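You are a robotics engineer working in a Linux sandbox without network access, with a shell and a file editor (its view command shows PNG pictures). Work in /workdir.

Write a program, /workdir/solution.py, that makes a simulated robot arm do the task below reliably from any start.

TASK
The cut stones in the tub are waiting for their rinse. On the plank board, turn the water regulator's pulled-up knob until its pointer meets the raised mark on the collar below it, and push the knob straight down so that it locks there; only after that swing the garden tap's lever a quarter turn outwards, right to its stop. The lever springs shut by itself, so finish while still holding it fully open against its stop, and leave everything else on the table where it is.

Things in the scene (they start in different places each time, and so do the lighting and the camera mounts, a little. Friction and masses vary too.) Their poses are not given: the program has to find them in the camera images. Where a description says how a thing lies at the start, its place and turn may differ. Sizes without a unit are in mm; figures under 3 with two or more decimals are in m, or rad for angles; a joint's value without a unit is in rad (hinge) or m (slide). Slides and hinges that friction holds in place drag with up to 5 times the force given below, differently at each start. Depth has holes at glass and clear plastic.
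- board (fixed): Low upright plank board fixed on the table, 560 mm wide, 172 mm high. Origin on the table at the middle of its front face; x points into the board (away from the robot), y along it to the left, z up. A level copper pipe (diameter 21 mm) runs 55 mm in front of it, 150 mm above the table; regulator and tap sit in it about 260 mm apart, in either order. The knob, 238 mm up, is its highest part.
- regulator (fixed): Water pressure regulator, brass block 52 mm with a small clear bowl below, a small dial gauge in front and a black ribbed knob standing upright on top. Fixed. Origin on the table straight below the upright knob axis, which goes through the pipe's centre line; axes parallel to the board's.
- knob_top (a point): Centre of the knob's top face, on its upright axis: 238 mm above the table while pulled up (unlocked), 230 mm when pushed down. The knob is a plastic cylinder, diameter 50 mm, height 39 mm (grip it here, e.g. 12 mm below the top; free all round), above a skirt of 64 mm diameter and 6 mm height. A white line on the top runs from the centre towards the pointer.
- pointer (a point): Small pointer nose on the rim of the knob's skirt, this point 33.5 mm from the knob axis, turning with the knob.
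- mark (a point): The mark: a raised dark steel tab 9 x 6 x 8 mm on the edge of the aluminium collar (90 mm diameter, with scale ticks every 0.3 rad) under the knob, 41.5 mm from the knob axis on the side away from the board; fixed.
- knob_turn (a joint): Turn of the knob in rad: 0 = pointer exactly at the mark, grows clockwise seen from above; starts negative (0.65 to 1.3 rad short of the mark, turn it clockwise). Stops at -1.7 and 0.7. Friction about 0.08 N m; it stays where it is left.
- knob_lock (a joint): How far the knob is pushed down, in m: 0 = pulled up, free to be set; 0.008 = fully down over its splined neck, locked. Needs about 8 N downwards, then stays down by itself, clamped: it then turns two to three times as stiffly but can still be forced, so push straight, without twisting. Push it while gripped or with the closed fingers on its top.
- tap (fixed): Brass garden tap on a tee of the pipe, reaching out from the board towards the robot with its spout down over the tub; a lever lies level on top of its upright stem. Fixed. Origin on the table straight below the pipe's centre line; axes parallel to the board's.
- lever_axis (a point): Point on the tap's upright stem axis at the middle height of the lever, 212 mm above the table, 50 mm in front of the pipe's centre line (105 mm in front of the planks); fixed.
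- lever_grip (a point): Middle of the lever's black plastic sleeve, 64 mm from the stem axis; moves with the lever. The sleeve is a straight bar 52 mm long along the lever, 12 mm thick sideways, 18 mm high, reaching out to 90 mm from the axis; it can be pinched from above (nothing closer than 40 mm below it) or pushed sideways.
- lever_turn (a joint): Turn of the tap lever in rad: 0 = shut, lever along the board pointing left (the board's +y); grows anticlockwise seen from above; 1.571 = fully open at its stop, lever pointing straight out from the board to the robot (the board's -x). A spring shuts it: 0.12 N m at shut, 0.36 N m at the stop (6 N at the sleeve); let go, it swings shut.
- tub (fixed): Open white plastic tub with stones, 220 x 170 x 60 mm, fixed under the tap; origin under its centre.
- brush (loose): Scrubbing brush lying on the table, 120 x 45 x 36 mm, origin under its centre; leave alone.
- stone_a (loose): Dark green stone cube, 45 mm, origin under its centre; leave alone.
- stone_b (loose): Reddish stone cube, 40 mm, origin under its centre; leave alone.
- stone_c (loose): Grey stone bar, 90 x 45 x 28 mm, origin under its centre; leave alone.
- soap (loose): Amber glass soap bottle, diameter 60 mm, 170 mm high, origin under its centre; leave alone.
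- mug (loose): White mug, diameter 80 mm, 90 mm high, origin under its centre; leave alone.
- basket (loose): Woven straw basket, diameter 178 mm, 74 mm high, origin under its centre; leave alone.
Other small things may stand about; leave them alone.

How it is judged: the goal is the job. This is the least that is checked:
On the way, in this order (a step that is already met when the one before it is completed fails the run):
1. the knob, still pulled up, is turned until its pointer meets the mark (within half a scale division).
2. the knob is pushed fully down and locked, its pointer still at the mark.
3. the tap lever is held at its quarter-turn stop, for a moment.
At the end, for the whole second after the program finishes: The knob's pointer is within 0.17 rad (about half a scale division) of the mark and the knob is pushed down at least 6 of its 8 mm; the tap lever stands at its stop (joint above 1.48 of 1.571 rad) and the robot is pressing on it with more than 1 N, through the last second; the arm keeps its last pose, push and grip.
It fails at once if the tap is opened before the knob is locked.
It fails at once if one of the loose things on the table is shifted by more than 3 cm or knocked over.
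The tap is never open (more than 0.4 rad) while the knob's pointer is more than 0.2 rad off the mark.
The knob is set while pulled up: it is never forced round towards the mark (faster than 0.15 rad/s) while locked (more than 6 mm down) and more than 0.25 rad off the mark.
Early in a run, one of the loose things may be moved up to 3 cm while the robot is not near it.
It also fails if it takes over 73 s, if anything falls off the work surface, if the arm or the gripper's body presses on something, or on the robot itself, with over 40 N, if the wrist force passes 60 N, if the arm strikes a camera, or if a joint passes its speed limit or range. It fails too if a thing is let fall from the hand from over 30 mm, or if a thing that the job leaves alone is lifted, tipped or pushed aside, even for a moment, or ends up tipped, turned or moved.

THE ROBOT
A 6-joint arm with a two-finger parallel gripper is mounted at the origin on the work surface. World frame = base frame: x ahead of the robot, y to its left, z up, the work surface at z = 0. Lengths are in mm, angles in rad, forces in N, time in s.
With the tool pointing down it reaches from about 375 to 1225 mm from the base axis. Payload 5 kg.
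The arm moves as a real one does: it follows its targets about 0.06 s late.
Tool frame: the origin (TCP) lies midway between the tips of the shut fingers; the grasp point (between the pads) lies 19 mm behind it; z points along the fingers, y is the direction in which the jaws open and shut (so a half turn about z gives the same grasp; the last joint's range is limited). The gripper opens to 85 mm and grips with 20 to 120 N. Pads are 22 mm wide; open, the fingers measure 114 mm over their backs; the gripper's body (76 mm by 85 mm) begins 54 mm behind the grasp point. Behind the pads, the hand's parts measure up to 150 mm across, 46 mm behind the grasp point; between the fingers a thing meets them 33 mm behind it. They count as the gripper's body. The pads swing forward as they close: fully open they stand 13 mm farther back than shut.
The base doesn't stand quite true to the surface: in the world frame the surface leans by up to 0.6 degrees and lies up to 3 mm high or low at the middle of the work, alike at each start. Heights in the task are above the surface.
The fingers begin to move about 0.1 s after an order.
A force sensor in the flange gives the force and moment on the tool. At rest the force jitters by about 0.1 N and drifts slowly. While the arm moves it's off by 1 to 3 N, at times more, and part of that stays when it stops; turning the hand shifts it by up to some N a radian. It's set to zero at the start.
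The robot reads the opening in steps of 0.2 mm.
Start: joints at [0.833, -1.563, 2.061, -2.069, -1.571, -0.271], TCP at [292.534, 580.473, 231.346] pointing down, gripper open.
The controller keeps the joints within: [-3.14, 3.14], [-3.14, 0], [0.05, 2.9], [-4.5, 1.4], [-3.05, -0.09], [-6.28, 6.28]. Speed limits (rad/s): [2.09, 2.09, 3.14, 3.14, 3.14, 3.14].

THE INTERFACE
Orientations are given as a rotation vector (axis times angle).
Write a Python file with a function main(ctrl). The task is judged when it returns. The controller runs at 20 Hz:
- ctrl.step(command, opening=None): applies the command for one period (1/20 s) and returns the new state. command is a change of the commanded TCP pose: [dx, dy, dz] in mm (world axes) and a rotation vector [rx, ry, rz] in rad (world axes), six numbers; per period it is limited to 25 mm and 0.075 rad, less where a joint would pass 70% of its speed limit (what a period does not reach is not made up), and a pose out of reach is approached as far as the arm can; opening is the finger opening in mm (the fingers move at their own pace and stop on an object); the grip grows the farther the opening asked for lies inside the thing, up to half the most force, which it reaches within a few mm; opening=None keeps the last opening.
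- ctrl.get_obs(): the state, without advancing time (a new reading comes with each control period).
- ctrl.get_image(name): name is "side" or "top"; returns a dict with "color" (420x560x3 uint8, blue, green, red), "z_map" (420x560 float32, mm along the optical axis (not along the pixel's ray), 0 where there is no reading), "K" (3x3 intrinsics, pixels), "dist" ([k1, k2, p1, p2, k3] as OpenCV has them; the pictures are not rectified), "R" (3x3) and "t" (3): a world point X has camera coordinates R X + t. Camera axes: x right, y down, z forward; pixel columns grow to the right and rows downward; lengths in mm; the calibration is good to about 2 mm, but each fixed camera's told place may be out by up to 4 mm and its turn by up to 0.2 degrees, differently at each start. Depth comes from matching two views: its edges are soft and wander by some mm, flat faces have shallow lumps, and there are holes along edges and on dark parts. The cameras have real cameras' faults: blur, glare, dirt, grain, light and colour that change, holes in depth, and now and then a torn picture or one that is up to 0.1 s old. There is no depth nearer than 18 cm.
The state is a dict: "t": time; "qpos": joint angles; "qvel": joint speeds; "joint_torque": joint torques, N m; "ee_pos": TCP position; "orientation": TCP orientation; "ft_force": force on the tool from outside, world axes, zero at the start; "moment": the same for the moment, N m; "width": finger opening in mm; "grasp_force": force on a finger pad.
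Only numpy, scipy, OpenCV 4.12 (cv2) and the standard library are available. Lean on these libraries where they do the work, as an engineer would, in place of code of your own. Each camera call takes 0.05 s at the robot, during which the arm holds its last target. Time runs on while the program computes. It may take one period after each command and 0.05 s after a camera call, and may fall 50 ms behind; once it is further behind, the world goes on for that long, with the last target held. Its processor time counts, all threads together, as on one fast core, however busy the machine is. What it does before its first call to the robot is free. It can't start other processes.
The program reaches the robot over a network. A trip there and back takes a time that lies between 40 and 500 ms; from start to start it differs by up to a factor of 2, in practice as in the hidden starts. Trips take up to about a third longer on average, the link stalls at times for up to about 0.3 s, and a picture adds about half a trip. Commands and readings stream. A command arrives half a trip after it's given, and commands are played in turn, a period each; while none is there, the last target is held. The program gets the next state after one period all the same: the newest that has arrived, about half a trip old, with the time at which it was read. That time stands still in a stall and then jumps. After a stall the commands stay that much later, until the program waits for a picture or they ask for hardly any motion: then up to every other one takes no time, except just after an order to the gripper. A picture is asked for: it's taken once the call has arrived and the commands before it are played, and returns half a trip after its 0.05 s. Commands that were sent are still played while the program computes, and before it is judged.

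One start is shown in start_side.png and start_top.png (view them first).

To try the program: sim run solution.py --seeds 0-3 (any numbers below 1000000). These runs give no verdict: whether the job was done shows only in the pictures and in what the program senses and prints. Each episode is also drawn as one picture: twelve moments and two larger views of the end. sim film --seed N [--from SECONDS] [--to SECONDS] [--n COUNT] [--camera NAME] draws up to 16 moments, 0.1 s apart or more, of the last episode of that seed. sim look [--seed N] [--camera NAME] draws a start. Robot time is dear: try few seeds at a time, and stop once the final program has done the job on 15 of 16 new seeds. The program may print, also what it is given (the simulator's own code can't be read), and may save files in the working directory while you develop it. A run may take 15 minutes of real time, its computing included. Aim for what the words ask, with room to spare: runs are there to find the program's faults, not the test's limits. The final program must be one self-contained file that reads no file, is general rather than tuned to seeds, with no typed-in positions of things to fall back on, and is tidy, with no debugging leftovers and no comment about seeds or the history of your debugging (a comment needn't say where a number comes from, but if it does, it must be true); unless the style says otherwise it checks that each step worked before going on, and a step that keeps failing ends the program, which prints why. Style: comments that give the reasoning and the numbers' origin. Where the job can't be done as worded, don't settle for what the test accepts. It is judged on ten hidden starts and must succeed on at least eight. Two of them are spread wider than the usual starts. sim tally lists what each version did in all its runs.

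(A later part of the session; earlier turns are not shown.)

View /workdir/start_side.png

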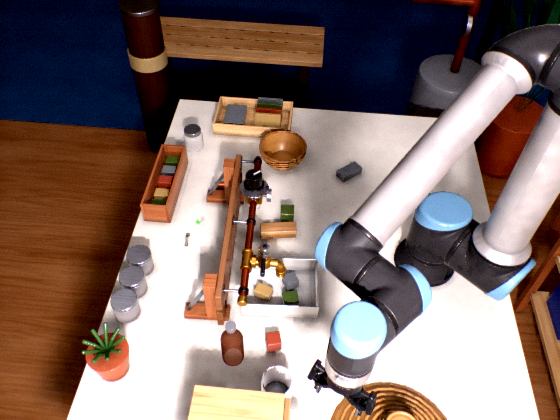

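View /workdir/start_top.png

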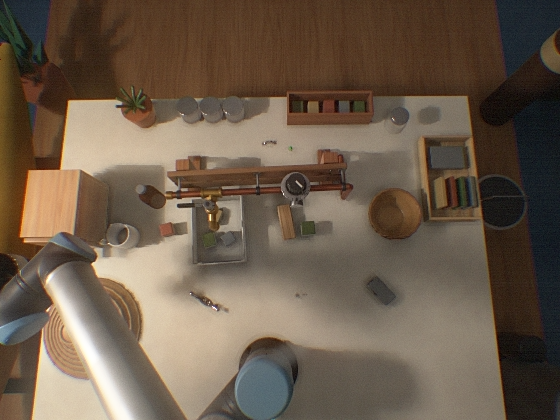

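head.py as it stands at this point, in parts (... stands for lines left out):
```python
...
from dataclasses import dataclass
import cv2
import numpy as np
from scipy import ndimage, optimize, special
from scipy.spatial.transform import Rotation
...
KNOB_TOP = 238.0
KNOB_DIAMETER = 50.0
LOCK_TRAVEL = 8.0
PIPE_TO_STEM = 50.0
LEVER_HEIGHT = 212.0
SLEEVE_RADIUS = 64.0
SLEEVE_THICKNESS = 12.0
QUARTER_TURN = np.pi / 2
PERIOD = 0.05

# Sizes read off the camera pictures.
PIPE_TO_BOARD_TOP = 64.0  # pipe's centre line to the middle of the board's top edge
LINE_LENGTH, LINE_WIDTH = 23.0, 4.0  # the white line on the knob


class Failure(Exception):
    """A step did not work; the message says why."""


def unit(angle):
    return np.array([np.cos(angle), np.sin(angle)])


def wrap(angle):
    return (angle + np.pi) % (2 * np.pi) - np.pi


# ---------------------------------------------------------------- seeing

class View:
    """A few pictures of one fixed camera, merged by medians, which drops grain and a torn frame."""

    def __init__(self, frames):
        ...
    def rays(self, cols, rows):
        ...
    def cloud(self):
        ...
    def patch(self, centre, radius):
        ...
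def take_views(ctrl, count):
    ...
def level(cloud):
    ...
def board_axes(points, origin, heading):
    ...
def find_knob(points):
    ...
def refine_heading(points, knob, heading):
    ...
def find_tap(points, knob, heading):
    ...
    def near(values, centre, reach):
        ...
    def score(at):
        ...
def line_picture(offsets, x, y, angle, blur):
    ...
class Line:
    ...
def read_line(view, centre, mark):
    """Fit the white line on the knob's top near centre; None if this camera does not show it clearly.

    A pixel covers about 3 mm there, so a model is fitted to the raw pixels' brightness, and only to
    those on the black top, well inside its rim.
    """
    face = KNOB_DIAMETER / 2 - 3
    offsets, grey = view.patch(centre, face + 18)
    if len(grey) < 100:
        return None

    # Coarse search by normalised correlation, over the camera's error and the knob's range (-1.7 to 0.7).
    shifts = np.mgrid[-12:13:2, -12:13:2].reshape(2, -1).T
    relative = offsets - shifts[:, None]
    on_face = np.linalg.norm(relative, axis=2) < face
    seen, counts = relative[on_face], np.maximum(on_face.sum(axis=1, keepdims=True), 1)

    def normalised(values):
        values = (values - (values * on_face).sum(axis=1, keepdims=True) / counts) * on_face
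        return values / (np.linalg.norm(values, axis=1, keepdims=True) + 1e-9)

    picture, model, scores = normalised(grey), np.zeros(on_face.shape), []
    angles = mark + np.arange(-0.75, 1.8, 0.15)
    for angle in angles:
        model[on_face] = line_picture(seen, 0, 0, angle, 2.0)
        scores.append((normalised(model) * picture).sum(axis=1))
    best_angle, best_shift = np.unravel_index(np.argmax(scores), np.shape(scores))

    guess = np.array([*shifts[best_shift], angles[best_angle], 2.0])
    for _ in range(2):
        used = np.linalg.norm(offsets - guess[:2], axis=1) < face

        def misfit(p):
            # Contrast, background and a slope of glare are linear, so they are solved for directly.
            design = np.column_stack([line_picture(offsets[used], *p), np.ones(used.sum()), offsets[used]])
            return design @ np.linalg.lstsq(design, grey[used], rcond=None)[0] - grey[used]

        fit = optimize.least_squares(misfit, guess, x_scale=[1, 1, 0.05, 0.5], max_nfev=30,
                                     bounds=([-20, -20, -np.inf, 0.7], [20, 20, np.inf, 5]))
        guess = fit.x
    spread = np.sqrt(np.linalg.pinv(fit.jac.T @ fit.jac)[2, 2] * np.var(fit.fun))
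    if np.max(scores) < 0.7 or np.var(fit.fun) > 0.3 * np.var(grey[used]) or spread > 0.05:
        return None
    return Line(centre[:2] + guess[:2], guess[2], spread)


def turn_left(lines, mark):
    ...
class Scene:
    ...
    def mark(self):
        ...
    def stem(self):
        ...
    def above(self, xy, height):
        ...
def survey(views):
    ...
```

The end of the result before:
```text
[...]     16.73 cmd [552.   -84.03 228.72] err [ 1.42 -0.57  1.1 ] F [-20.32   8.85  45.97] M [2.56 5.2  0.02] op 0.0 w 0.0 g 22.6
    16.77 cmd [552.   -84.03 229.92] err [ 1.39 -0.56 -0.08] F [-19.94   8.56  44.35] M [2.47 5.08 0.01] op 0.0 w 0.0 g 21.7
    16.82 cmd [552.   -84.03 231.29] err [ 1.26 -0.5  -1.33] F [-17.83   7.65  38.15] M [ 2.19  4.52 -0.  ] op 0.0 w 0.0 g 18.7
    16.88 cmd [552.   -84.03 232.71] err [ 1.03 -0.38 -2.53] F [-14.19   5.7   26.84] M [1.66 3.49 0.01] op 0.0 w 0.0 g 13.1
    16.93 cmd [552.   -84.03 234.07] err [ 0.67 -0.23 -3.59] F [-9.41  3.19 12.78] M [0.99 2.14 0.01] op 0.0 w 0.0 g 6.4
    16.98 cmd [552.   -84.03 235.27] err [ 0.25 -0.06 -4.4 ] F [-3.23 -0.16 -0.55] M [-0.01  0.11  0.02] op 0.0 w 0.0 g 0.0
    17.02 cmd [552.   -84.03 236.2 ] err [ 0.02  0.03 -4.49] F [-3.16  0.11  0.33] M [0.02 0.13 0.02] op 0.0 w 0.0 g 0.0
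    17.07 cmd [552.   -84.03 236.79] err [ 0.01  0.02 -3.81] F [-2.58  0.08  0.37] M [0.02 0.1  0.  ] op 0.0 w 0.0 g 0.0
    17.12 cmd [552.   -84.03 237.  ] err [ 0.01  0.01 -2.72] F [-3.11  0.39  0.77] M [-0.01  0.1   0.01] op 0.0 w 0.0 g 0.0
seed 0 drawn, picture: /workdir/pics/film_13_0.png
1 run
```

```bash
cd /workdir; cat > tail.py <<'E'


# ---------------------------------------------------------------- moving

def tool_down(jaw):
    """The tool pointing down, with its jaws opening along the level direction jaw."""
    y, z = level_axis(jaw), np.array([0.0, 0.0, -1.0])
    return Rotation.from_matrix(np.column_stack([np.cross(y, z), y, z]))


def level_axis(angle):
    return np.array([*unit(angle), 0.0])


def ramp(duration):
    """Shares of a move, one per period, that start and end at rest; the top speed is pi/2 of the mean."""
    steps = max(int(np.ceil(duration / PERIOD)), 1)
    return (1 - np.cos(np.pi * np.arange(1, steps + 1) / steps)) / 2


class Arm:
    """Keeps the commanded pose, since the controller takes only changes of it."""

    def __init__(self, ctrl):
        self.ctrl = ctrl
        self.obs = ctrl.get_obs()
        self.fresh = True
        self.bias = np.zeros(3)
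        self.adopt_measured_pose()

    def adopt_measured_pose(self):
        self.pos = np.array(self.obs["ee_pos"], float)
        self.rot = Rotation.from_rotvec(self.obs["orientation"])
        y = self.rot.apply([0, 1, 0])
        self.jaw = np.arctan2(y[1], y[0])

    @property
    def force(self):
        return self.obs["ft_force"] - self.bias

    def step(self, pos=None, jaw=None, opening=None):
        pos = self.pos if pos is None else np.array(pos, float)
        jaw = self.jaw if jaw is None else jaw
        rot, before = tool_down(jaw), self.obs["t"]
        self.obs = self.ctrl.step([*(pos - self.pos), *(rot * self.rot.inv()).as_rotvec()], opening)
        self.pos, self.rot, self.jaw = pos, rot, jaw
        self.fresh = self.obs["t"] > before

    def feel(self, pos=None, jaw=None, opening=None):
        """A step in contact: holds still through a stall of the link, so that it never goes on blind."""
        self.step(pos, jaw, opening)
        while not self.fresh:
            self.step()

    def mean_force(self, readings):
        total = np.zeros(3)
        for _ in range(readings):
            self.feel()
            total += self.force
        return total / readings

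    def tare(self):
        """The force sensor's zero shifts with every move, so it is taken anew before each touch."""
        self.bias = self.bias + self.mean_force(4)

    def glide(self, pos, jaw=None, opening=None, speed=220.0):
        """Send a straight move. Mean speeds of 220 mm/s and 0.85 rad/s peak below the controller's limits."""
        start, start_jaw = self.pos, self.jaw
        jaw = start_jaw if jaw is None else jaw
        for share in ramp(max(np.linalg.norm(pos - start) / speed, abs(jaw - start_jaw) / 0.85, 0.4)):
            self.step(start + share * (pos - start), start_jaw + share * (jaw - start_jaw), opening)
            opening = None

    def go(self, pos, jaw=None, opening=None, speed=220.0):
        """Move through free space and wait until the arm is there."""
        jaw = self.jaw if jaw is None else jaw
        for _ in range(2):
            self.glide(pos, jaw, opening, speed)
            for _ in range(30):
                self.feel()
                twist = (Rotation.from_rotvec(self.obs["orientation"]) * self.rot.inv()).magnitude()
                if np.linalg.norm(self.obs["ee_pos"] - pos) < 0.4 and twist < 0.005:
                    return
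            if np.linalg.norm(self.force) > 20:
                raise Failure("the hand ran into something")
            self.adopt_measured_pose()  # the controller cut a step short and does not make that up
        raise Failure(f"the arm cannot reach {np.round(pos)}")

    def set_opening(self, opening):
        self.step(opening=opening)
        for _ in range(40):
            self.feel()
            if abs(self.obs["width"] - opening) < 1.5:
                return
        raise Failure(f"the fingers did not get to {opening:.0f} mm")

    def give_way(self, wanted=(0.0, 0.0, 0.0)):
        """A shift that eases the force towards the wanted one.

        A tenth of the error per period is stable with the quarter second that an answer takes.
        """
        return np.clip(0.1 * (self.force - wanted) / STIFFNESS, -0.3, 0.3)


# ---------------------------------------------------------------- the knob

def centre_on_knob(arm):
    """Close until a pad touches the knob; returns the TCP place that centres it between the jaws."""
    axis = level_axis(arm.jaw)
    arm.tare()
    while abs(arm.force @ axis) < 2.5 and arm.obs["grasp_force"] < 2.5:
        if arm.obs["width"] < KNOB_DIAMETER - 5:
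            raise Failure("the fingers closed without meeting the knob")
        # The order leads the measured width only a little, which bounds the force of the touch.
        arm.feel(opening=arm.obs["width"] - 2.0)
    # The knob pushes the touching pad towards the side it lies on; the gap left over is twice its offset.
    sideways = arm.force @ axis
    gap = max(arm.obs["width"] - KNOB_DIAMETER, 0.0)
    print("DBG touch", arm.obs["t"], arm.obs["width"], arm.force, arm.obs["grasp_force"])
    return arm.pos + axis * (np.sign(sideways) * gap / 2 + sideways / STIFFNESS)


def grip_and_turn(arm, turn):
    """Squeeze the centred knob and turn it clockwise.

    The pads swing down as they close and 8 N would start to lock the knob, so the hand keeps
    pulling it up slightly, and gives way sideways to stay on its axis.
    """
    pull = (0.0, 0.0, -2.0)
    for opening in np.arange(KNOB_DIAMETER + 1, KNOB_DIAMETER - 5, -0.25):
        arm.feel(arm.pos + arm.give_way(pull), opening=opening)
        print("DBG g", arm.obs["t"], arm.pos, arm.obs["width"], arm.force, arm.obs["grasp_force"])
    for _ in range(6):
        arm.feel(arm.pos + arm.give_way(pull))
    # The stiffest knob, 5 x 0.08 N m, needs 8 N of friction on each pad.
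    if arm.obs["grasp_force"] < 20 or abs(arm.obs["width"] - KNOB_DIAMETER) > 4:
        raise Failure("the grip on the knob did not take")
    start = arm.jaw
    for share in [*ramp(0.4 + abs(turn) / 0.5), *np.ones(8)]:
        arm.feel(arm.pos + arm.give_way(pull), start - share * turn)
        print("DBG t", arm.obs["t"], arm.pos, arm.obs["width"], arm.force, arm.obs["grasp_force"], arm.obs["moment"][2])
        if np.linalg.norm(arm.force) > 35:
            raise Failure("the knob jams while it is turned")


def look_at_knob(arm, scene, sunk):
    """Take the hand aside and measure the turn still left; sunk is how far down the knob should be."""
    # Over the lever is on the way to the tap; far to the right, the arm is clear of both cameras.
    for spot in (lever_hand(scene, 0.0), scene.knob - 380 * unit(scene.heading + QUARTER_TURN)):
        arm.go(scene.above(spot, TRAVEL_HEIGHT), scene.heading)
        lines = []
        for view, centre in zip(take_views(arm.ctrl, 3), scene.knob_in_views):
            line = read_line(view, centre - (0, 0, sunk), scene.mark)
            print("DBG line", line and (line.start - centre[:2], wrap(line.angle - scene.mark), line.spread))
            if line and np.linalg.norm(line.start - centre[:2]) < 8:
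                lines.append(line)
        try:
            return turn_left(lines, scene.mark)
        except Failure as failure:
            reason = failure
    raise reason


def set_knob(arm, scene):
    turn = scene.turn
    for attempt in range(3):
        jaw = scene.heading + turn / 2
        # The first visit also feels for the axis across the grip, a quarter turn from it.
        jaws = [jaw - QUARTER_TURN, jaw] if attempt == 0 else [jaw]
        arm.glide(scene.above(scene.knob, TRAVEL_HEIGHT), jaws[0], opening=FULLY_OPEN)
        place = scene.above(scene.knob, GRIP_HEIGHT)
        for jaw in jaws:
            arm.go(place, jaw, speed=110)
            arm.set_opening(KNOB_DIAMETER + 16)  # room for the cameras' error
            place = centre_on_knob(arm)
            arm.step(opening=KNOB_DIAMETER + (2 if jaw == jaws[-1] else 20))
        arm.glide(place)
        grip_and_turn(arm, turn)
        print("DBG centre", arm.pos[:2] - scene.knob, place[:2] - scene.knob)
        scene.knob = arm.pos[:2].copy()  # by touch; this takes the cameras' error out of the tap's place too
        arm.set_opening(KNOB_DIAMETER + 20)
        arm.glide(scene.above(scene.knob, TRAVEL_HEIGHT))
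        turn = look_at_knob(arm, scene, 0.0)
        print(f"knob turned: pointer {turn:+.3f} rad short of the mark")
        if abs(turn) < SET_TOLERANCE:
            return
    raise Failure("the pointer is still off the mark after three turns")


def push_knob_home(arm):
    """Press down with the shut fingertips until the knob bottoms out; returns how far it went."""
    lowest = arm.pos[2] - 2 * TOUCH_MARGIN - LOCK_TRAVEL - 5
    top, travel, drag = None, 0.0, 0.0
    arm.tare()
    while arm.pos[2] > lowest:
        push = arm.force[2]
        face = arm.obs["ee_pos"][2] + push / FINGER_STIFFNESS
        if top is None and push > 4:
            top = face
        if top is not None:
            travel = top - face
            if travel < LOCK_TRAVEL - 2:
                drag = max(drag, push)
            # The drag may be 5 x 8 N, and the wrist's limit is 60 N.
            if push > min(drag + 10, 50):
                print("DBG push", top, travel, drag, arm.force)
                return travel
        print("DBG p", arm.obs["t"], arm.pos, arm.force, round(travel, 2))
        # The push rises for about five more periods after a reading, so high forces call for small steps.
        careful = push > 44 or (push > 25 and travel > LOCK_TRAVEL - 2.5)
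        shift = arm.give_way() if top is not None else np.zeros(3)  # no side load: straight down
        shift[2] = -0.08 if careful else -0.2
        arm.feel(arm.pos + shift)
    raise Failure("the fingers found no stop under the knob")


def lock_knob(arm, scene):
    arm.glide(scene.above(scene.knob, TRAVEL_HEIGHT), scene.heading, opening=0.0)
    arm.set_opening(0.0)
    arm.go(scene.above(scene.knob, KNOB_TOP + TOUCH_MARGIN), speed=80)
    travel = push_knob_home(arm)
    # Halfway back up the stroke, a knob that had risen again would still touch the fingers.
    arm.glide(np.array([*scene.knob, arm.obs["ee_pos"][2] + LOCK_TRAVEL / 2]))
    arm.mean_force(8)
    stays_down = arm.mean_force(3)[2] < 4
    arm.glide(scene.above(scene.knob, TRAVEL_HEIGHT), opening=LEVER_OPENING + 20)
    if travel < LOCK_TRAVEL - 1.5 or not stays_down:
        raise Failure(f"the knob did not lock: it went down {travel:.1f} mm" + ("" if stays_down else " and rose again"))
    turn = look_at_knob(arm, scene, LOCK_TRAVEL)
    print(f"knob locked: pushed down {travel:.1f} mm, pointer {turn:+.3f} rad short of the mark")
    if abs(turn) > HALF_DIVISION:
        raise Failure("the locked knob is off the mark, so the tap stays shut")


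# ---------------------------------------------------------------- the tap

def lever_hand(scene, angle):
    """Where the TCP is when the trailing pad lies against the sleeve of the lever at this angle."""
    along = scene.heading + QUARTER_TURN + angle
    lead = (LEVER_OPENING - SLEEVE_THICKNESS) / 2
    return scene.stem + SLEEVE_RADIUS * unit(along) + lead * unit(along + QUARTER_TURN)


def open_tap(arm, scene):
    """Swing the lever with the fingers astride its sleeve, and lean on its stop.

    The spring keeps the sleeve on the trailing pad. Unlike a pinch, this lets it slide there, so
    an error in the stem's place builds up no force.
    """
    def pose(angle):
        return scene.above(lever_hand(scene, angle), LEVER_HEIGHT - 14), scene.heading + angle

    def resistance(force):
        return force @ level_axis(arm.jaw)

    behind = -0.1  # 6 mm clear of the shut lever, and 10 more while the fingers are wider
    arm.glide(scene.above(lever_hand(scene, behind), TRAVEL_HEIGHT), scene.heading + behind)
    arm.go(*pose(behind), speed=110)
    arm.set_opening(LEVER_OPENING)
    arm.tare()

    angle = QUARTER_TURN - 0.15  # 10 mm short of the stop, more than the error of the stem's place
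    for share in ramp(3.0):
        arm.feel(*pose(behind + share * (angle - behind)))
        print("DBG l", arm.obs["t"], round(arm.jaw - scene.heading, 3), arm.force, round(resistance(arm.force), 1), arm.obs["grasp_force"], arm.obs["width"])
        if np.linalg.norm(arm.force) > 30:
            raise Failure("the lever jams on its way")
    arm.mean_force(5)
    spring = resistance(arm.mean_force(3))

    # Creep on until the stop adds its own force to the spring's, then settle on that force.
    settled = 0
    for _ in range(200):
        lacking = spring + STOP_PUSH - resistance(arm.force)
        print("DBG s", arm.obs["t"], round(angle, 3), arm.force, round(resistance(arm.force), 1), arm.obs["grasp_force"], arm.obs["width"])
        settled = settled + 1 if abs(lacking) < 3 else 0
        if settled == 20:
            break
        shift = 0.25 if lacking > 0.7 * STOP_PUSH else 0.1 * lacking / STIFFNESS
        angle += shift / SLEEVE_RADIUS
        if angle > QUARTER_TURN + 0.25:
            raise Failure("the hand passed the lever's stop without feeling it")
        arm.feel(*pose(angle))
    else:
        raise Failure("the push on the lever's stop does not settle")
    if angle < QUARTER_TURN - 0.1:
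        raise Failure("the lever stopped short of a quarter turn")
    print(f"tap open: hand at {angle:.3f} rad, pressing with {resistance(arm.force):.1f} N (spring {spring:.1f} N)")


def find_things(ctrl):
    for _ in range(3):
        try:
            return survey(take_views(ctrl, 3))
        except Failure as failure:
            reason = failure
    raise reason


def main(ctrl):
    np.set_printoptions(precision=2, suppress=True, linewidth=200)  # DBG
    try:
        scene = find_things(ctrl)
        print(f"knob at {np.round(scene.knob)}, tap's stem at {np.round(scene.stem)}, {scene.turn:.2f} rad to turn")
        arm = Arm(ctrl)
        arm.glide(scene.above(arm.pos[:2], TRAVEL_HEIGHT))
        set_knob(arm, scene)
        lock_knob(arm, scene)
        open_tap(arm, scene)
    except Failure as failure:
        print(f"stopped: {failure}")
E
python3 - <<'E'
s=open('head.py').read()
s=s.replace('''on the knob

''','''on the knob

# Measured by pressing on the knob, in N/mm.
STIFFNESS = 12.0  # force per mm of commanded motion
FINGER_STIFFNESS = 42.0  # the part of the give that the measured TCP does not show

TRAVEL_HEIGHT = KNOB_TOP + 55  # of the fingertips; the knob is the board's highest part
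GRIP_HEIGHT = KNOB_TOP - 27  # fingertips 12 mm above the skirt, pads on the knob's upper part
TOUCH_MARGIN = 8.0  # the cameras have the table's height to some mm
LEVER_OPENING = 30.0  # the sleeve has 18 mm of play between the pads
STOP_PUSH = 8.0  # on top of the spring's force: well above the sensor's error of 1 to 3 N
HALF_DIVISION = 0.15
SET_TOLERANCE = 0.06  # leaves most of the half division for the cameras' error

''',1).replace("PERIOD = 0.05","FULLY_OPEN = 85.0\nPERIOD = 0.05")
open('head.py','w').write(s)
E
cat head.py tail.py > dev.py; sim run dev.py --seeds 0 > log0; cat log0
```

```text
seed 0: ran (44.29 s, 0.28 s of it while the program computed)
  peaks (forces smoothed over 0.04 s; joint_speed as a share of its limit): {'wrist_N': 30.6, 'joint_speed': 0.42}
  printed:
    knob at [552. -84.], tap's stem at [540. 180.], 0.71 rad to turn
    DBG touch 9.275 49.68 [-0.77 -0.56  2.45] 9.176836162805557
    DBG touch 13.875 52.02 [-6.22 -0.24  5.78] 3.0387700349092484
    DBG g 14.375 [550.52 -84.38 208.01] 52.02 [ 0.12 -0.08  0.26] 0.0
    DBG g 14.425 [550.52 -84.38 208.03] 52.02 [ 0.12 -0.05 -0.09] 0.0
    DBG g 14.475 [550.52 -84.38 208.05] 52.02 [ 0.23 -0.11  0.12] 0.0
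    DBG g 14.525 [550.53 -84.38 208.07] 52.02 [ 0.12 -0.09  0.21] 0.0
    DBG g 14.575 [550.53 -84.38 208.08] 51.480000000000004 [ 0.25 -0.14  0.18] 0.0
    DBG g 14.625 [550.53 -84.39 208.1 ] 50.940000000000005 [ 0.24 -0.26 -0.11] 0.0
    DBG g 14.675 [550.53 -84.39 208.12] 50.58 [ 0.26 -0.08 -0.06] 0.0
    DBG g 14.725 [550.53 -84.39 208.13] 50.4 [ 0.17 -0.15  0.  ] 0.0
    DBG g 14.775 [550.53 -84.39 208.15] 50.22 [1.36 0.16 0.6 ] 0.594667699187994
    DBG g 14.825 [550.55 -84.39 208.17] 49.86 [1.76 0.61 0.74] 1.9897369667887688
    DBG g 14.875 [550.56 -84.38 208.2 ] 49.68 [1.11 0.38 1.39] 7.89825864136219
    DBG g 14.925 [550.57 -84.38 208.22] 49.68 [0.99 0.41 1.79] 13.844005465507507
    DBG g 14.975 [550.58 -84.38 208.26] 49.5 [0.51 0.71 2.35] 19.98240351676941
    DBG g 15.025 [550.58 -84.37 208.29] 49.32 [0.05 0.6  2.79] 26.255994737148285
    DBG g 15.075 [550.58 -84.37 208.33] 49.14 [-0.25  0.73  3.27] 32.63014733791351
    DBG g 15.125 [550.58 -84.36 208.38] 49.14 [-0.61  0.89  3.5 ] 39.0874046087265
    DBG g 15.175 [550.58 -84.35 208.42] 48.96 [-0.61  0.89  3.73] 45.61158835887909
    DBG g 15.225 [550.57 -84.35 208.47] 48.78 [-0.65  0.92  3.78] 52.1928995847702
    DBG g 15.275 [550.57 -84.34 208.52] 48.78 [-0.36  0.72  3.36] 58.81637513637543
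    DBG g 15.325 [550.56 -84.33 208.56] 48.6 [0.02 0.66 1.44] 61.48232817649841
    DBG g 15.375 [550.56 -84.33 208.59] 48.6 [0.79 0.37 0.48] 61.63598299026489
    DBG g 15.425 [550.57 -84.32 208.61] 48.6 [ 1.49  0.14 -0.31] 61.795209646224976
    DBG g 15.475 [550.58 -84.32 208.63] 48.6 [ 1.92 -0.06 -1.49] 61.944029331207275
    DBG g 15.525 [550.6  -84.32 208.63] 48.6 [ 2.21 -0.19 -2.09] 62.050673961639404
    DBG t 15.875 [550.73 -84.33 208.62] 48.6 [ 1.02 -0.07 -1.06] 62.159156799316406 0.01445929131690056
    DBG t 15.925 [550.74 -84.33 208.63] 48.6 [ 0.68  0.1  -1.13] 62.16367721557617 0.019142319814732512
    DBG t 15.975 [550.74 -84.33 208.64] 48.6 [ 0.26  0.28 -0.73] 62.168201208114624 0.03694715681310852
    DBG t 16.025 [550.74 -84.33 208.65] 48.6 [ 0.36 -0.15 -0.53] 62.172160148620605 0.02493626699468761
    DBG t 16.075 [550.75 -84.33 208.66] 48.6 [ 0.19  0.06 -0.44] 62.02105522155762 0.12532834817595898
    DBG t 16.125 [550.75 -84.33 208.67] 48.6 [ 0.3   0.12 -0.99] 61.99665427207947 0.2599463758030567
    DBG t 16.175 [550.75 -84.33 208.68] 48.6 [ 0.18  0.06 -0.86] 61.99628949165344 0.2620894317980246
    DBG t 16.225 [550.75 -84.33 208.69] 48.6 [ 0.74 -0.02 -1.25] 61.9942045211792 0.23955258551665218
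    DBG t 16.275 [550.76 -84.33 208.7 ] 48.6 [ 0.85 -0.19 -1.36] 61.990731954574585 0.24533119623081293
    DBG t 16.325 [550.77 -84.33 208.7 ] 48.6 [ 0.88  0.   -1.35] 61.9864296913147 0.25641108441453836
    DBG t 16.375 [550.77 -84.33 208.71] 48.6 [ 0.55 -0.48 -1.8 ] 61.990381479263306 0.24068685002127135
    DBG t 16.425 [550.78 -84.34 208.71] 48.6 [ 0.72 -0.4  -1.85] 62.00955033302307 0.2673337874935726
    DBG t 16.475 [550.78 -84.34 208.71] 48.6 [ 1.62  0.47 -1.9 ] 62.01560139656067 0.2513047062902806
    DBG t 16.525 [550.8  -84.34 208.71] 48.6 [ 1.58  0.79 -1.66] 62.016388177871704 0.268119260808236
    DBG t 16.575 [550.81 -84.33 208.71] 48.6 [ 1.46  0.34 -1.96] 62.01658487319946 0.2486665814024408
    DBG t 16.625 [550.82 -84.33 208.71] 48.6 [ 1.76  0.81 -2.27] 62.01119542121887 0.26901493661720366
    DBG t 16.675 [550.84 -84.32 208.71] 48.6 [ 1.67  1.16 -1.27] 62.00422525405884 0.24789483931147374
    DBG t 16.725 [550.85 -84.31 208.72] 48.6 [ 2.04  1.57 -1.93] 61.99734449386597 0.2552536725414582
    DBG t 16.775 [550.87 -84.3  208.72] 48.6 [ 1.75  0.82 -1.36] 61.989959478378296 0.24725616910843212
    DBG t 16.825 [550.88 -84.29 208.72] 48.6 [ 2.76  1.26 -0.67] 61.98211312294006 0.23563361680850808
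    DBG t 16.875 [550.91 -84.28 208.74] 48.6 [ 2.78  0.46 -0.82] 61.974509954452515 0.25027376978481175
    DBG t 16.925 [550.93 -84.28 208.75] 48.6 [ 3.    0.31 -1.59] 61.96623086929321 0.24937679733473697
    DBG t 16.975 [550.95 -84.27 208.75] 48.6 [ 1.97  0.5  -1.1 ] 61.95778012275696 0.26274830651016157
    DBG t 17.025 [550.97 -84.27 208.76] 48.6 [ 2.3   0.68 -0.14] 61.9499409198761 0.25373685750981073
    DBG t 17.075 [550.99 -84.26 208.77] 48.6 [ 3.18  0.12 -0.48] 61.942806243896484 0.24308146815186632
    DBG t 17.125 [551.02 -84.26 208.78] 48.6 [2.32 0.78 0.27] 61.93645477294922 0.2443201428478234
    DBG t 17.175 [551.03 -84.26 208.8 ] 48.6 [ 2.47  0.62 -0.59] 61.93082928657532 0.24103525444251883
    DBG t 17.225 [551.06 -84.25 208.81] 48.6 [ 2.93 -0.05 -1.3 ] 61.924577951431274 0.2581308475794434
    DBG t 17.275 [551.08 -84.25 208.82] 48.6 [ 3.3  -0.02 -1.01] 61.92427396774292 0.23256675816292294
    DBG t 17.325 [551.11 -84.25 208.83] 48.6 [ 2.42  0.33 -1.36] 61.934688091278076 0.25094529958365447
    DBG t 17.375 [551.13 -84.25 208.83] 48.6 [ 2.99 -0.33 -1.91] 61.940410137176514 0.24738346324014562
    DBG t 17.425 [551.15 -84.25 208.83] 48.6 [ 2.59  0.03 -1.82] 61.95066690444946 0.2472573084632333
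    DBG t 17.475 [551.17 -84.25 208.84] 48.6 [ 3.21  0.27 -1.77] 61.965211629867554 0.23480585235992754
    DBG t 17.525 [551.2  -84.25 208.84] 48.6 [ 2.61  0.55 -1.83] 61.9793164730072 0.2593628075851593
    DBG t 17.575 [551.22 -84.24 208.84] 48.6 [ 2.17  0.44 -1.54] 61.99471592903137 0.2449774772279514
    DBG t 17.625 [551.24 -84.24 208.84] 48.6 [ 2.25  0.53 -1.2 ] 62.01418161392212 0.2442480968340587
    DBG t 17.675 [551.26 -84.24 208.85] 48.6 [ 1.49  0.37 -0.49] 62.032928466796875 0.24691813845980923
    DBG t 17.725 [551.27 -84.23 208.86] 48.6 [ 1.2   0.35 -0.17] 62.05223321914673 0.2364553205168273
    DBG t 17.775 [551.28 -84.23 208.88] 48.6 [1.37 0.45 0.06] 62.0670211315155 0.24324434199690886
    DBG t 17.825 [551.29 -84.23 208.9 ] 48.6 [1.47 0.17 0.38] 62.07677364349365 0.22963091067009386
    DBG t 17.875 [551.31 -84.22 208.92] 48.6 [1.19 0.27 0.04] 62.08156228065491 0.24648346372245097
    DBG t 17.925 [551.32 -84.22 208.93] 48.6 [ 1.16  0.22 -0.03] 62.08309292793274 0.24071469233496706
    DBG t 17.975 [551.32 -84.22 208.95] 48.6 [ 1.13  0.17 -0.1 ] 62.08435893058777 0.244235697363525
    DBG t 18.025 [551.33 -84.22 208.96] 48.6 [ 1.45 -0.06 -0.28] 62.085267305374146 0.2259131190613555
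    DBG t 18.075 [551.35 -84.22 208.98] 48.6 [ 1.43 -0.14 -0.62] 62.08676218986511 0.2478685955502093
    DBG centre [-0.65 -0.19] [-1.48 -0.35]
    DBG line (array([-0.02, -1.09]), np.float64(-0.011837752558459869), np.float64(0.004373153009766302))
    DBG line None
    knob turned: pointer -0.012 rad short of the mark
    DBG p 24.8 [551.35 -84.22 243.  ] [0.11 0.26 0.03] 0.0
    DBG p 24.85 [551.35 -84.22 242.8 ] [-0.02 -0.11 -0.05] 0.0
    DBG p 24.9 [551.35 -84.22 242.6 ] [ 0.12 -0.1  -0.02] 0.0
    DBG p 24.95 [551.35 -84.22 242.4 ] [ 0.2  -0.17 -0.11] 0.0
    DBG p 25.0 [551.35 -84.22 242.2 ] [-0.1  -0.13  0.04] 0.0
    DBG p 25.05 [551.35 -84.22 242.  ] [ 0.25 -0.23 -0.15] 0.0
    DBG p 25.1 [551.35 -84.22 241.8 ] [-0.05 -0.25 -0.2 ] 0.0
    DBG p 25.15 [551.35 -84.22 241.6 ] [ 0.12 -0.33 -0.27] 0.0
    DBG p 25.2 [551.35 -84.22 241.4 ] [ 0.2  -0.24 -0.13] 0.0
    DBG p 25.25 [551.35 -84.22 241.2 ] [ 0.36 -0.68 -0.17] 0.0
    DBG p 25.3 [551.35 -84.22 241.  ] [ 0.11 -0.41 -0.13] 0.0
    DBG p 25.35 [551.35 -84.22 240.8 ] [-0.27 -0.33 -0.22] 0.0
    DBG p 25.4 [551.35 -84.22 240.6 ] [ 0.26 -0.42 -0.12] 0.0
    DBG p 25.45 [551.35 -84.22 240.4 ] [ 0.29 -0.28 -0.16] 0.0
    DBG p 25.5 [551.35 -84.22 240.2 ] [ 0.33 -0.21 -0.09] 0.0
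    DBG p 25.55 [551.35 -84.22 240.  ] [ 0.21 -0.67 -0.06] 0.0
    DBG p 25.6 [551.35 -84.22 239.8 ] [ 0.35 -0.73 -0.11] 0.0
    DBG p 25.65 [551.35 -84.22 239.6 ] [ 0.31 -0.45  0.  ] 0.0
    DBG p 25.7 [551.35 -84.22 239.4 ] [ 0.06 -0.63  0.33] 0.0
    DBG p 25.75 [551.35 -84.22 239.2 ] [ 0.09 -0.45  0.52] 0.0
    DBG p 25.8 [551.35 -84.22 239.  ] [-0.07 -0.52  0.11] 0.0
    DBG p 25.85 [551.35 -84.22 238.8 ] [ 0.2  -0.57  0.27] 0.0
    DBG p 25.9 [551.35 -84.22 238.6 ] [ 0.14 -0.28  0.13] 0.0
    DBG p 25.95 [551.35 -84.22 238.4 ] [ 0.35 -0.39  0.36] 0.0
    DBG p 26.0 [551.35 -84.22 238.2 ] [ 0.23 -0.46  0.37] 0.0
    DBG p 26.05 [551.35 -84.22 238.  ] [ 0.2  -0.51  0.46] 0.0
    DBG p 26.1 [551.35 -84.22 237.8 ] [-0.08 -0.2   3.93] 0.0
    DBG p 26.15 [551.35 -84.22 237.6 ] [-1.19  0.12  5.59] 0.0
    DBG p 26.2 [551.34 -84.22 237.4 ] [-2.48  0.58  7.98] -0.0
    DBG p 26.25 [551.32 -84.21 237.2 ] [-3.12  1.17 10.72] -0.04
    DBG p 26.3 [551.29 -84.2  237.  ] [-3.73  1.54 10.82] 0.03
    DBG p 26.35 [551.26 -84.19 236.8 ] [-3.75  1.27 11.  ] 0.19
    DBG p 26.4 [551.23 -84.18 236.6 ] [-3.78  1.2  11.09] 0.36
    DBG p 26.45 [551.2  -84.17 236.4 ] [-3.74  1.19 10.95] 0.55
    DBG p 26.5 [551.16 -84.16 236.2 ] [-3.72  1.3  11.22] 0.74
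    DBG p 26.55 [551.13 -84.15 236.  ] [-3.41  1.12 10.71] 0.95
    DBG p 26.6 [551.11 -84.14 235.8 ] [-3.55  1.1  11.07] 1.14
    DBG p 26.65 [551.08 -84.13 235.6 ] [-3.12  1.14 10.87] 1.33
    DBG p 26.7 [551.05 -84.12 235.4 ] [-3.04  1.28 10.73] 1.52
    DBG p 26.75 [551.02 -84.11 235.2 ] [-2.77  0.82 10.72] 1.72
    DBG p 26.8 [551.  -84.1 235. ] [-2.71  0.76 10.8 ] 1.89
    DBG p 26.85 [550.98 -84.1  234.8 ] [-2.91  0.93 10.83] 2.07
    DBG p 26.9 [550.95 -84.09 234.6 ] [-2.55  0.71 10.8 ] 2.29
    DBG p 26.95 [550.93 -84.08 234.4 ] [-2.31  0.79 10.75] 2.46
    DBG p 27.0 [550.91 -84.08 234.2 ] [-2.38  1.03 11.04] 2.65
    DBG p 27.05 [550.89 -84.07 234.  ] [-1.99  0.83 10.86] 2.85
    DBG p 27.1 [550.88 -84.06 233.8 ] [-1.38  1.03 10.7 ] 3.06
    DBG p 27.15 [550.87 -84.05 233.6 ] [-1.41  0.79 10.79] 3.22
    DBG p 27.2 [550.85 -84.05 233.4 ] [-1.7   0.83 10.9 ] 3.42
    DBG p 27.25 [550.84 -84.04 233.2 ] [-1.15  0.85 10.53] 3.63
    DBG p 27.3 [550.83 -84.03 233.  ] [-0.94  0.92 10.39] 3.81
    DBG p 27.35 [550.82 -84.03 232.8 ] [-1.03  0.93 10.46] 4.01
    DBG p 27.4 [550.81 -84.02 232.6 ] [-0.88  0.87 10.77] 4.19
    DBG p 27.45 [550.81 -84.01 232.4 ] [-0.93  0.88 10.97] 4.39
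    DBG p 27.5 [550.8 -84.  232.2] [-0.85  1.22 11.04] 4.58
    DBG p 27.55 [550.79 -83.99 232.  ] [-0.98  1.07 10.8 ] 4.79
    DBG p 27.6 [550.78 -83.98 231.8 ] [-1.    1.   11.13] 4.97
    DBG p 27.65 [550.78 -83.98 231.6 ] [-1.11  0.93 11.28] 5.16
    DBG p 27.7 [550.77 -83.97 231.4 ] [-1.15  0.94 11.42] 5.35
    DBG p 27.75 [550.76 -83.96 231.2 ] [-1.35  0.92 11.94] 5.51
    DBG p 27.8 [550.75 -83.95 231.  ] [-1.31  1.14 12.11] 5.71
    DBG p 27.85 [550.73 -83.94 230.8 ] [-1.78  1.05 12.24] 5.85
    DBG p 27.9 [550.72 -83.93 230.6 ] [-1.47  0.94 12.57] 6.03
    DBG p 27.95 [550.71 -83.93 230.4 ] [-1.59  0.89 13.01] 6.22
    DBG p 28.0 [550.69 -83.92 230.2 ] [-1.62  1.16 13.05] 6.39
    DBG p 28.05 [550.68 -83.91 230.  ] [-1.69  1.15 13.37] 6.58
    DBG p 28.1 [550.67 -83.9  229.8 ] [-1.34  1.09 13.4 ] 6.78
    DBG p 28.15 [550.66 -83.89 229.6 ] [-1.21  1.16 12.79] 6.96
    DBG p 28.2 [550.65 -83.88 229.4 ] [-1.59  1.15 12.78] 7.16
    DBG p 28.25 [550.63 -83.87 229.2 ] [-1.44  0.98 12.73] 7.35
    DBG p 28.3 [550.62 -83.86 229.  ] [-1.33  1.28 13.26] 7.54
    DBG p 28.35 [550.61 -83.85 228.8 ] [-1.19  0.97 13.16] 7.72
    DBG p 28.4 [550.6  -83.84 228.6 ] [-1.53  1.25 15.89] 7.86
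    DBG p 28.45 [550.59 -83.83 228.4 ] [-2.69  1.86 18.2 ] 7.84
    DBG p 28.5 [550.56 -83.82 228.2 ] [-3.4   1.96 20.56] 7.85
    DBG push 238.6973633551101 7.822302305228391 12.243647208105422 [-4.12  2.49 22.75]
    DBG line (array([-0.18, -1.  ]), np.float64(-0.008991820483030821), np.float64(0.0053785001060379705))
    DBG line None
    knob locked: pushed down 7.8 mm, pointer -0.009 rad short of the mark
    DBG l 35.55 -0.099 [-0.07  0.07 -0.01] -0.1 0.0 30.060000000000002
    DBG l 35.6 -0.096 [-0.07 -0.02  0.04] -0.1 0.0 30.060000000000002
    DBG l 35.65 -0.091 [-0.07 -0.08 -0.02] -0.0 0.0 30.060000000000002
    DBG l 35.7 -0.083 [-0.19 -0.12 -0.03] -0.2 0.0 30.060000000000002
    DBG l 35.75 -0.074 [-0.08  0.02 -0.24] -0.1 0.0 30.060000000000002
    DBG l 35.8 -0.063 [-0.04 -0.06 -0.06] -0.0 0.0 30.060000000000002
    DBG l 35.85 -0.049 [-0.58  0.22  0.08] -0.6 0.0 30.060000000000002
    DBG l 35.9 -0.034 [-0.18 -0.33  0.67] -0.1 0.0 30.060000000000002
    DBG l 35.95 -0.017 [-0.04  0.48  0.53] -0.1 0.0 30.060000000000002
    DBG l 36.0 0.002 [-0.05 -0.18  0.78] -0.0 0.0 30.060000000000002
    DBG l 36.05 0.023 [-0.03  0.06  0.64] -0.0 0.0 30.060000000000002
    DBG l 36.1 0.045 [-0.33 -0.34  0.32] -0.3 0.0 30.060000000000002
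    DBG l 36.15 0.069 [-1.24 -0.09  0.06] -1.2 0.0 30.060000000000002
    DBG l 36.2 0.095 [-1.38 -0.53 -0.18] -1.4 0.0 30.060000000000002
    DBG l 36.25 0.123 [ 0.86 -0.27 -1.05] 0.9 1.0269888862967491 30.060000000000002
    DBG l 36.3 0.152 [ 1.2  -0.17 -1.71] 1.2 1.0800287872552872 30.060000000000002
    DBG l 36.35 0.182 [-0.19 -0.88 -1.41] -0.2 1.1254170164465904 30.060000000000002
    DBG l 36.4 0.213 [ 0.79  2.07 -2.44] 0.9 1.1725689098238945 30.060000000000002
    DBG l 36.45 0.246 [ 0.27  0.83 -2.03] 0.4 1.2217244133353233 30.060000000000002
    DBG l 36.5 0.28 [ 0.95  1.32 -1.89] 1.1 1.2708070501685143 30.060000000000002
    DBG l 36.55 0.315 [ 1.3   1.15 -1.64] 1.5 1.3076300919055939 30.060000000000002
    DBG l 36.6 0.351 [ 0.3   2.76 -2.37] 0.9 1.3479667156934738 30.060000000000002
    DBG l 36.65 0.388 [-0.55  1.32 -2.68] -0.2 1.3913218304514885 30.060000000000002
    DBG l 36.7 0.425 [-0.91  2.02 -1.69] -0.3 1.4295429736375809 30.060000000000002
    DBG l 36.75 0.464 [-1.5   2.38 -2.16] -0.7 1.4751090109348297 30.060000000000002
    DBG l 36.8 0.502 [-1.12  2.23 -1.71] -0.3 1.5276775136590004 30.060000000000002
    DBG l 36.85 0.541 [-2.35  2.12 -1.09] -1.3 1.5774162858724594 30.060000000000002
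    DBG l 36.9 0.581 [-1.46  2.44 -1.77] -0.3 1.6212617978453636 30.060000000000002
    DBG l 36.95 0.621 [-1.82  3.3  -1.2 ] -0.1 1.6628369316458702 30.060000000000002
    DBG l 37.0 0.66 [-1.66  2.51 -0.81] -0.2 1.712009310722351 30.060000000000002
    DBG l 37.05 0.7 [-2.52  1.   -1.15] -1.6 1.7542066052556038 30.060000000000002
    DBG l 37.1 0.74 [-3.35  1.41 -0.69] -2.0 1.8027592822909355 30.060000000000002
    DBG l 37.15 0.779 [-4.94  2.76 -0.84] -2.3 1.8513154238462448 30.060000000000002
    DBG l 37.2 0.818 [-4.21  1.24 -0.99] -2.5 1.9048147648572922 30.060000000000002
    DBG l 37.25 0.857 [-4.87  1.83 -0.38] -2.5 1.948414072394371 30.060000000000002
    DBG l 37.3 0.895 [-5.2   2.11 -1.34] -2.4 1.9902145117521286 30.060000000000002
    DBG l 37.35 0.933 [-5.21  2.72  0.32] -1.7 2.039254903793335 30.060000000000002
    DBG l 37.4 0.97 [-5.72  2.17 -0.46] -2.3 2.078734338283539 30.060000000000002
    DBG l 37.45 1.006 [-6.44  1.62 -0.78] -3.0 2.1229103207588196 30.060000000000002
    DBG l 37.5 1.041 [-6.78  0.93 -0.77] -3.5 2.167443260550499 30.060000000000002
    DBG l 37.55 1.075 [-7.58  0.76 -1.39] -3.9 2.2090959548950195 30.060000000000002
    DBG l 37.6 1.107 [-8.24  1.8  -1.05] -3.2 2.2483766824007034 30.060000000000002
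    DBG l 37.65 1.139 [-9.22  0.98  0.62] -4.2 2.2844401001930237 30.060000000000002
    DBG l 37.7 1.169 [-7.73  0.79  0.43] -3.3 2.3160818964242935 30.060000000000002
    DBG l 37.75 1.198 [-8.85  0.9   0.46] -3.6 2.3552441596984863 30.060000000000002
    DBG l 37.8 1.225 [-9.61  1.27  0.62] -3.4 2.3840682953596115 30.060000000000002
    DBG l 37.85 1.251 [-10.55   0.29   1.31] -4.5 2.4191681295633316 30.060000000000002
    DBG l 37.9 1.276 [-10.72  -0.33   2.38] -4.9 2.449588403105736 30.060000000000002
    DBG l 37.95 1.298 [-9.28  0.02  1.66] -3.7 2.4755968898534775 30.060000000000002
    DBG l 38.0 1.319 [-9.94  0.49  0.84] -3.4 2.491210475564003 30.060000000000002
    DBG l 38.05 1.338 [-11.08  -0.24   0.58] -4.3 2.5195960700511932 30.060000000000002
    DBG l 38.1 1.355 [-10.45  -0.81   2.43] -4.4 2.5417515635490417 30.060000000000002
    DBG l 38.15 1.37 [-11.15  -0.82   1.29] -4.5 2.5466112792491913 30.060000000000002
    DBG l 38.2 1.384 [-10.86  -1.25   2.34] -4.7 2.5658346712589264 30.060000000000002
    DBG l 38.25 1.395 [-11.75  -1.75   1.53] -5.4 2.571614608168602 30.060000000000002
    DBG l 38.3 1.404 [-10.69  -0.99   0.91] -4.2 2.5751379132270813 30.060000000000002
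    DBG l 38.35 1.411 [-10.91  -1.52   1.69] -4.7 2.584099844098091 30.060000000000002
    DBG l 38.4 1.417 [-11.59  -2.29   1.71] -5.6 2.5984416157007217 30.060000000000002
    DBG l 38.45 1.42 [-11.42  -1.71   1.26] -5.0 2.6089726388454437 30.060000000000002
    DBG l 38.5 1.421 [-11.89  -1.79   1.6 ] -5.2 2.6156428456306458 30.060000000000002
    DBG s 38.9 1.421 [-11.69  -1.92   1.46] -5.2 2.5624950975179672 30.060000000000002
    DBG s 38.95 1.425 [-11.7   -1.81   1.37] -5.1 2.5561588257551193 30.060000000000002
    DBG s 39.0 1.429 [-11.96  -2.02   1.34] -5.3 2.554893270134926 30.060000000000002
    DBG s 39.05 1.433 [-11.68  -1.86   1.54] -5.0 2.553691193461418 30.060000000000002
    DBG s 39.1 1.436 [-11.89  -1.3    1.52] -4.5 2.603539824485779 30.060000000000002
    DBG s 39.15 1.44 [-11.9   -1.25   1.21] -4.4 2.6122478395700455 30.060000000000002
    DBG s 39.2 1.444 [-12.38  -1.57   1.08] -4.8 2.62377105653286 30.060000000000002
    DBG s 39.25 1.448 [-12.46  -1.74   1.49] -5.0 2.631085440516472 30.060000000000002
    DBG s 39.3 1.452 [-12.22  -2.04   1.62] -5.1 2.6379476487636566 30.060000000000002
    DBG s 39.35 1.456 [-11.93  -1.87   1.24] -4.9 2.619284838438034 30.060000000000002
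    DBG s 39.4 1.46 [-11.67  -2.41   1.67] -5.3 2.629002034664154 30.060000000000002
    DBG s 39.45 1.464 [-12.24  -2.46   1.87] -5.4 2.636648118495941 30.060000000000002
    DBG s 39.5 1.468 [-12.38  -2.16   1.47] -5.1 2.643418461084366 30.060000000000002
    DBG s 39.55 1.472 [-11.9   -2.14   1.23] -4.9 2.6500553637742996 30.060000000000002
    DBG s 39.6 1.475 [-12.06  -1.9    1.83] -4.7 2.6568851619958878 30.060000000000002
    DBG s 39.65 1.479 [-12.08  -1.92   1.86] -4.7 2.6635001599788666 30.060000000000002
    DBG s 39.7 1.483 [-11.84  -2.25   2.01] -4.9 2.6702016592025757 30.060000000000002
    DBG s 39.75 1.487 [-12.26  -2.57   1.84] -5.3 2.676893100142479 30.060000000000002
    DBG s 39.8 1.491 [-12.85  -2.42   1.64] -5.2 2.6834479719400406 30.060000000000002
    DBG s 39.85 1.495 [-11.75  -2.64   1.56] -5.1 2.663639634847641 30.060000000000002
    DBG s 39.9 1.499 [-11.6   -2.39   1.67] -4.8 2.6737236231565475 30.060000000000002
    DBG s 39.95 1.503 [-12.03  -2.39   1.46] -4.9 2.6816819608211517 30.060000000000002
    DBG s 40.0 1.507 [-11.99  -2.24   1.4 ] -4.7 2.68856517970562 30.060000000000002
    DBG s 40.05 1.511 [-12.49  -2.11   1.38] -4.6 2.6953433454036713 30.060000000000002
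    DBG s 40.1 1.515 [-12.78  -2.85   1.48] -5.3 2.701870948076248 30.060000000000002
    DBG s 40.15 1.518 [-12.7   -2.66   1.44] -5.1 2.7085918933153152 30.060000000000002
    DBG s 40.2 1.522 [-12.36  -2.61   2.03] -4.9 2.715177834033966 30.060000000000002
    DBG s 40.25 1.526 [-12.92  -2.98   2.12] -5.4 2.7219609171152115 30.060000000000002
    DBG s 40.3 1.53 [-13.01  -2.33   1.94] -4.7 2.7286241948604584 30.060000000000002
    DBG s 40.35 1.534 [-11.81  -3.05   1.41] -5.1 2.7086705714464188 30.060000000000002
    DBG s 40.4 1.538 [-12.33  -2.85   1.8 ] -5.0 2.7184776216745377 30.060000000000002
    DBG s 40.45 1.542 [-12.38  -2.77   1.65] -4.9 2.726646289229393 30.060000000000002
    DBG s 40.5 1.546 [-12.24  -3.08   1.86] -5.1 2.7333909273147583 30.060000000000002
    DBG s 40.55 1.55 [-12.16  -2.84   2.  ] -4.8 2.7400606870651245 30.060000000000002
    DBG s 40.6 1.554 [-12.48  -2.49   1.71] -4.5 2.746974304318428 30.060000000000002
    DBG s 40.65 1.558 [-12.58  -3.13   2.34] -5.1 2.7535922080278397 30.060000000000002
    DBG s 40.7 1.561 [-12.67  -3.45   2.33] -5.4 2.7602749317884445 30.060000000000002
    DBG s 40.75 1.565 [-13.    -3.23   2.18] -5.1 2.7670222520828247 30.060000000000002
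    DBG s 40.8 1.569 [-13.13  -3.13   1.99] -5.0 2.773699164390564 30.060000000000002
    DBG s 40.85 1.573 [-12.69  -3.19   1.72] -5.0 2.7509406208992004 30.060000000000002
    DBG s 40.9 1.577 [-12.69  -3.25   1.95] -5.0 2.764517068862915 30.060000000000002
    DBG s 40.95 1.581 [-13.1   -3.58   1.78] -5.3 2.7726461738348007 30.060000000000002
    DBG s 41.0 1.585 [-13.14  -3.47   1.88] -5.1 2.7796847373247147 30.060000000000002
    DBG s 41.05 1.589 [-13.01  -3.7    1.89] -5.3 2.7864226698875427 30.060000000000002
    DBG s 41.1 1.593 [-13.14  -3.5    2.23] -5.1 2.7929770946502686 30.060000000000002
    DBG s 41.15 1.597 [-13.19  -3.39   2.2 ] -4.9 2.7999819070100784 30.060000000000002
    DBG s 41.2 1.6 [-13.05  -3.46   2.02] -4.9 2.806547060608864 30.060000000000002
    DBG s 41.25 1.604 [-12.97  -3.73   1.74] -5.1 2.8133048862218857 30.060000000000002
    DBG s 41.3 1.608 [-12.75  -3.6    1.99] -4.9 2.8199703991413116 30.060000000000002
    DBG s 41.35 1.612 [-12.38  -0.92   1.66] -2.2 4.189985543489456 30.060000000000002
    DBG s 41.4 1.613 [-11.97   1.21   1.49] -0.0 5.430491119623184 30.060000000000002
    DBG s 41.45 1.613 [-10.91   3.54   0.92] 2.4 6.655803322792053 30.060000000000002
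    DBG s 41.5 1.613 [-10.86   6.39   0.33] 5.2 7.876585553894984 30.060000000000002
    DBG s 41.55 1.613 [-10.43   7.85   0.36] 6.7 8.667082824977115 30.060000000000002
    DBG s 41.6 1.612 [-9.97  8.29  0.08] 7.2 8.858278611442074 30.060000000000002
    DBG s 41.65 1.612 [-10.11   8.28  -0.06] 7.2 8.902973416261375 30.060000000000002
    DBG s 41.7 1.611 [-9.96  8.15  0.07] 7.1 8.786909393384121 30.060000000000002
    DBG s 41.75 1.611 [-10.14   8.    -0.01] 6.9 8.630809887545183 30.060000000000002
    DBG s 41.8 1.61 [-10.35   7.46   0.41] 6.3 8.540689484216273 30.060000000000002
    DBG s 41.85 1.61 [-10.99   7.48   0.23] 6.3 8.454722860478796 30.060000000000002
    DBG s 41.9 1.609 [-10.72   6.92   0.59] 5.8 8.312791365897283 30.060000000000002
    DBG s 41.95 1.609 [-10.8    6.63   0.55] 5.4 8.15555516135646 30.060000000000002
    DBG s 42.0 1.609 [-10.79   6.55   0.77] 5.4 8.003270195040386 30.060000000000002
    DBG s 42.05 1.608 [-10.9    6.28   0.52] 5.1 7.861823735001963 30.060000000000002
    DBG s 42.1 1.608 [-11.06   5.9    0.61] 4.7 7.730868979997467 30.060000000000002
    DBG s 42.15 1.608 [-11.11   5.81   0.76] 4.6 7.616035898099653 30.060000000000002
    DBG s 42.2 1.607 [-11.19   5.73   0.52] 4.5 7.509770408214536 30.060000000000002
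    DBG s 42.25 1.607 [-10.99   5.23   0.68] 4.0 7.411521715403069 30.060000000000002
    DBG s 42.3 1.607 [-11.2    4.96   0.69] 3.7 7.325347154983319 30.060000000000002
    DBG s 42.35 1.607 [-11.28   4.82   0.77] 3.6 7.250584203429753 30.060000000000002
    DBG s 42.4 1.607 [-11.38   4.84   0.89] 3.6 7.179742794687627 30.060000000000002
    DBG s 42.45 1.607 [-11.36   4.54   0.83] 3.3 7.119959190968075 30.060000000000002
    DBG s 42.5 1.607 [-11.51   4.45   0.75] 3.2 7.073846975763445 30.060000000000002
    DBG s 42.55 1.607 [-11.52   4.52   1.09] 3.2 7.039003993195365 30.060000000000002
    DBG s 42.6 1.607 [-11.52   4.24   0.93] 3.0 7.008603818103438 30.060000000000002
    DBG s 42.65 1.607 [-11.51   4.17   0.98] 2.9 6.980927303593489 30.060000000000002
    DBG s 42.7 1.607 [-11.36   4.34   1.05] 3.1 6.962963193655014 30.060000000000002
    DBG s 42.75 1.606 [-11.65   4.43   0.83] 3.1 6.945731341838837 30.060000000000002
    DBG s 42.8 1.606 [-11.4    4.28   1.02] 3.0 6.933751702308655 30.060000000000002
    DBG s 42.85 1.606 [-11.41   4.22   1.04] 3.0 6.927172243595123 30.060000000000002
    tap open: hand at 1.606 rad, pressing with 3.0 N (spring -5.2 N)
seed 0 drawn, picture: /workdir/pics/film_14_0.png
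1 run
```

View /workdir/pics/film_14_0.png

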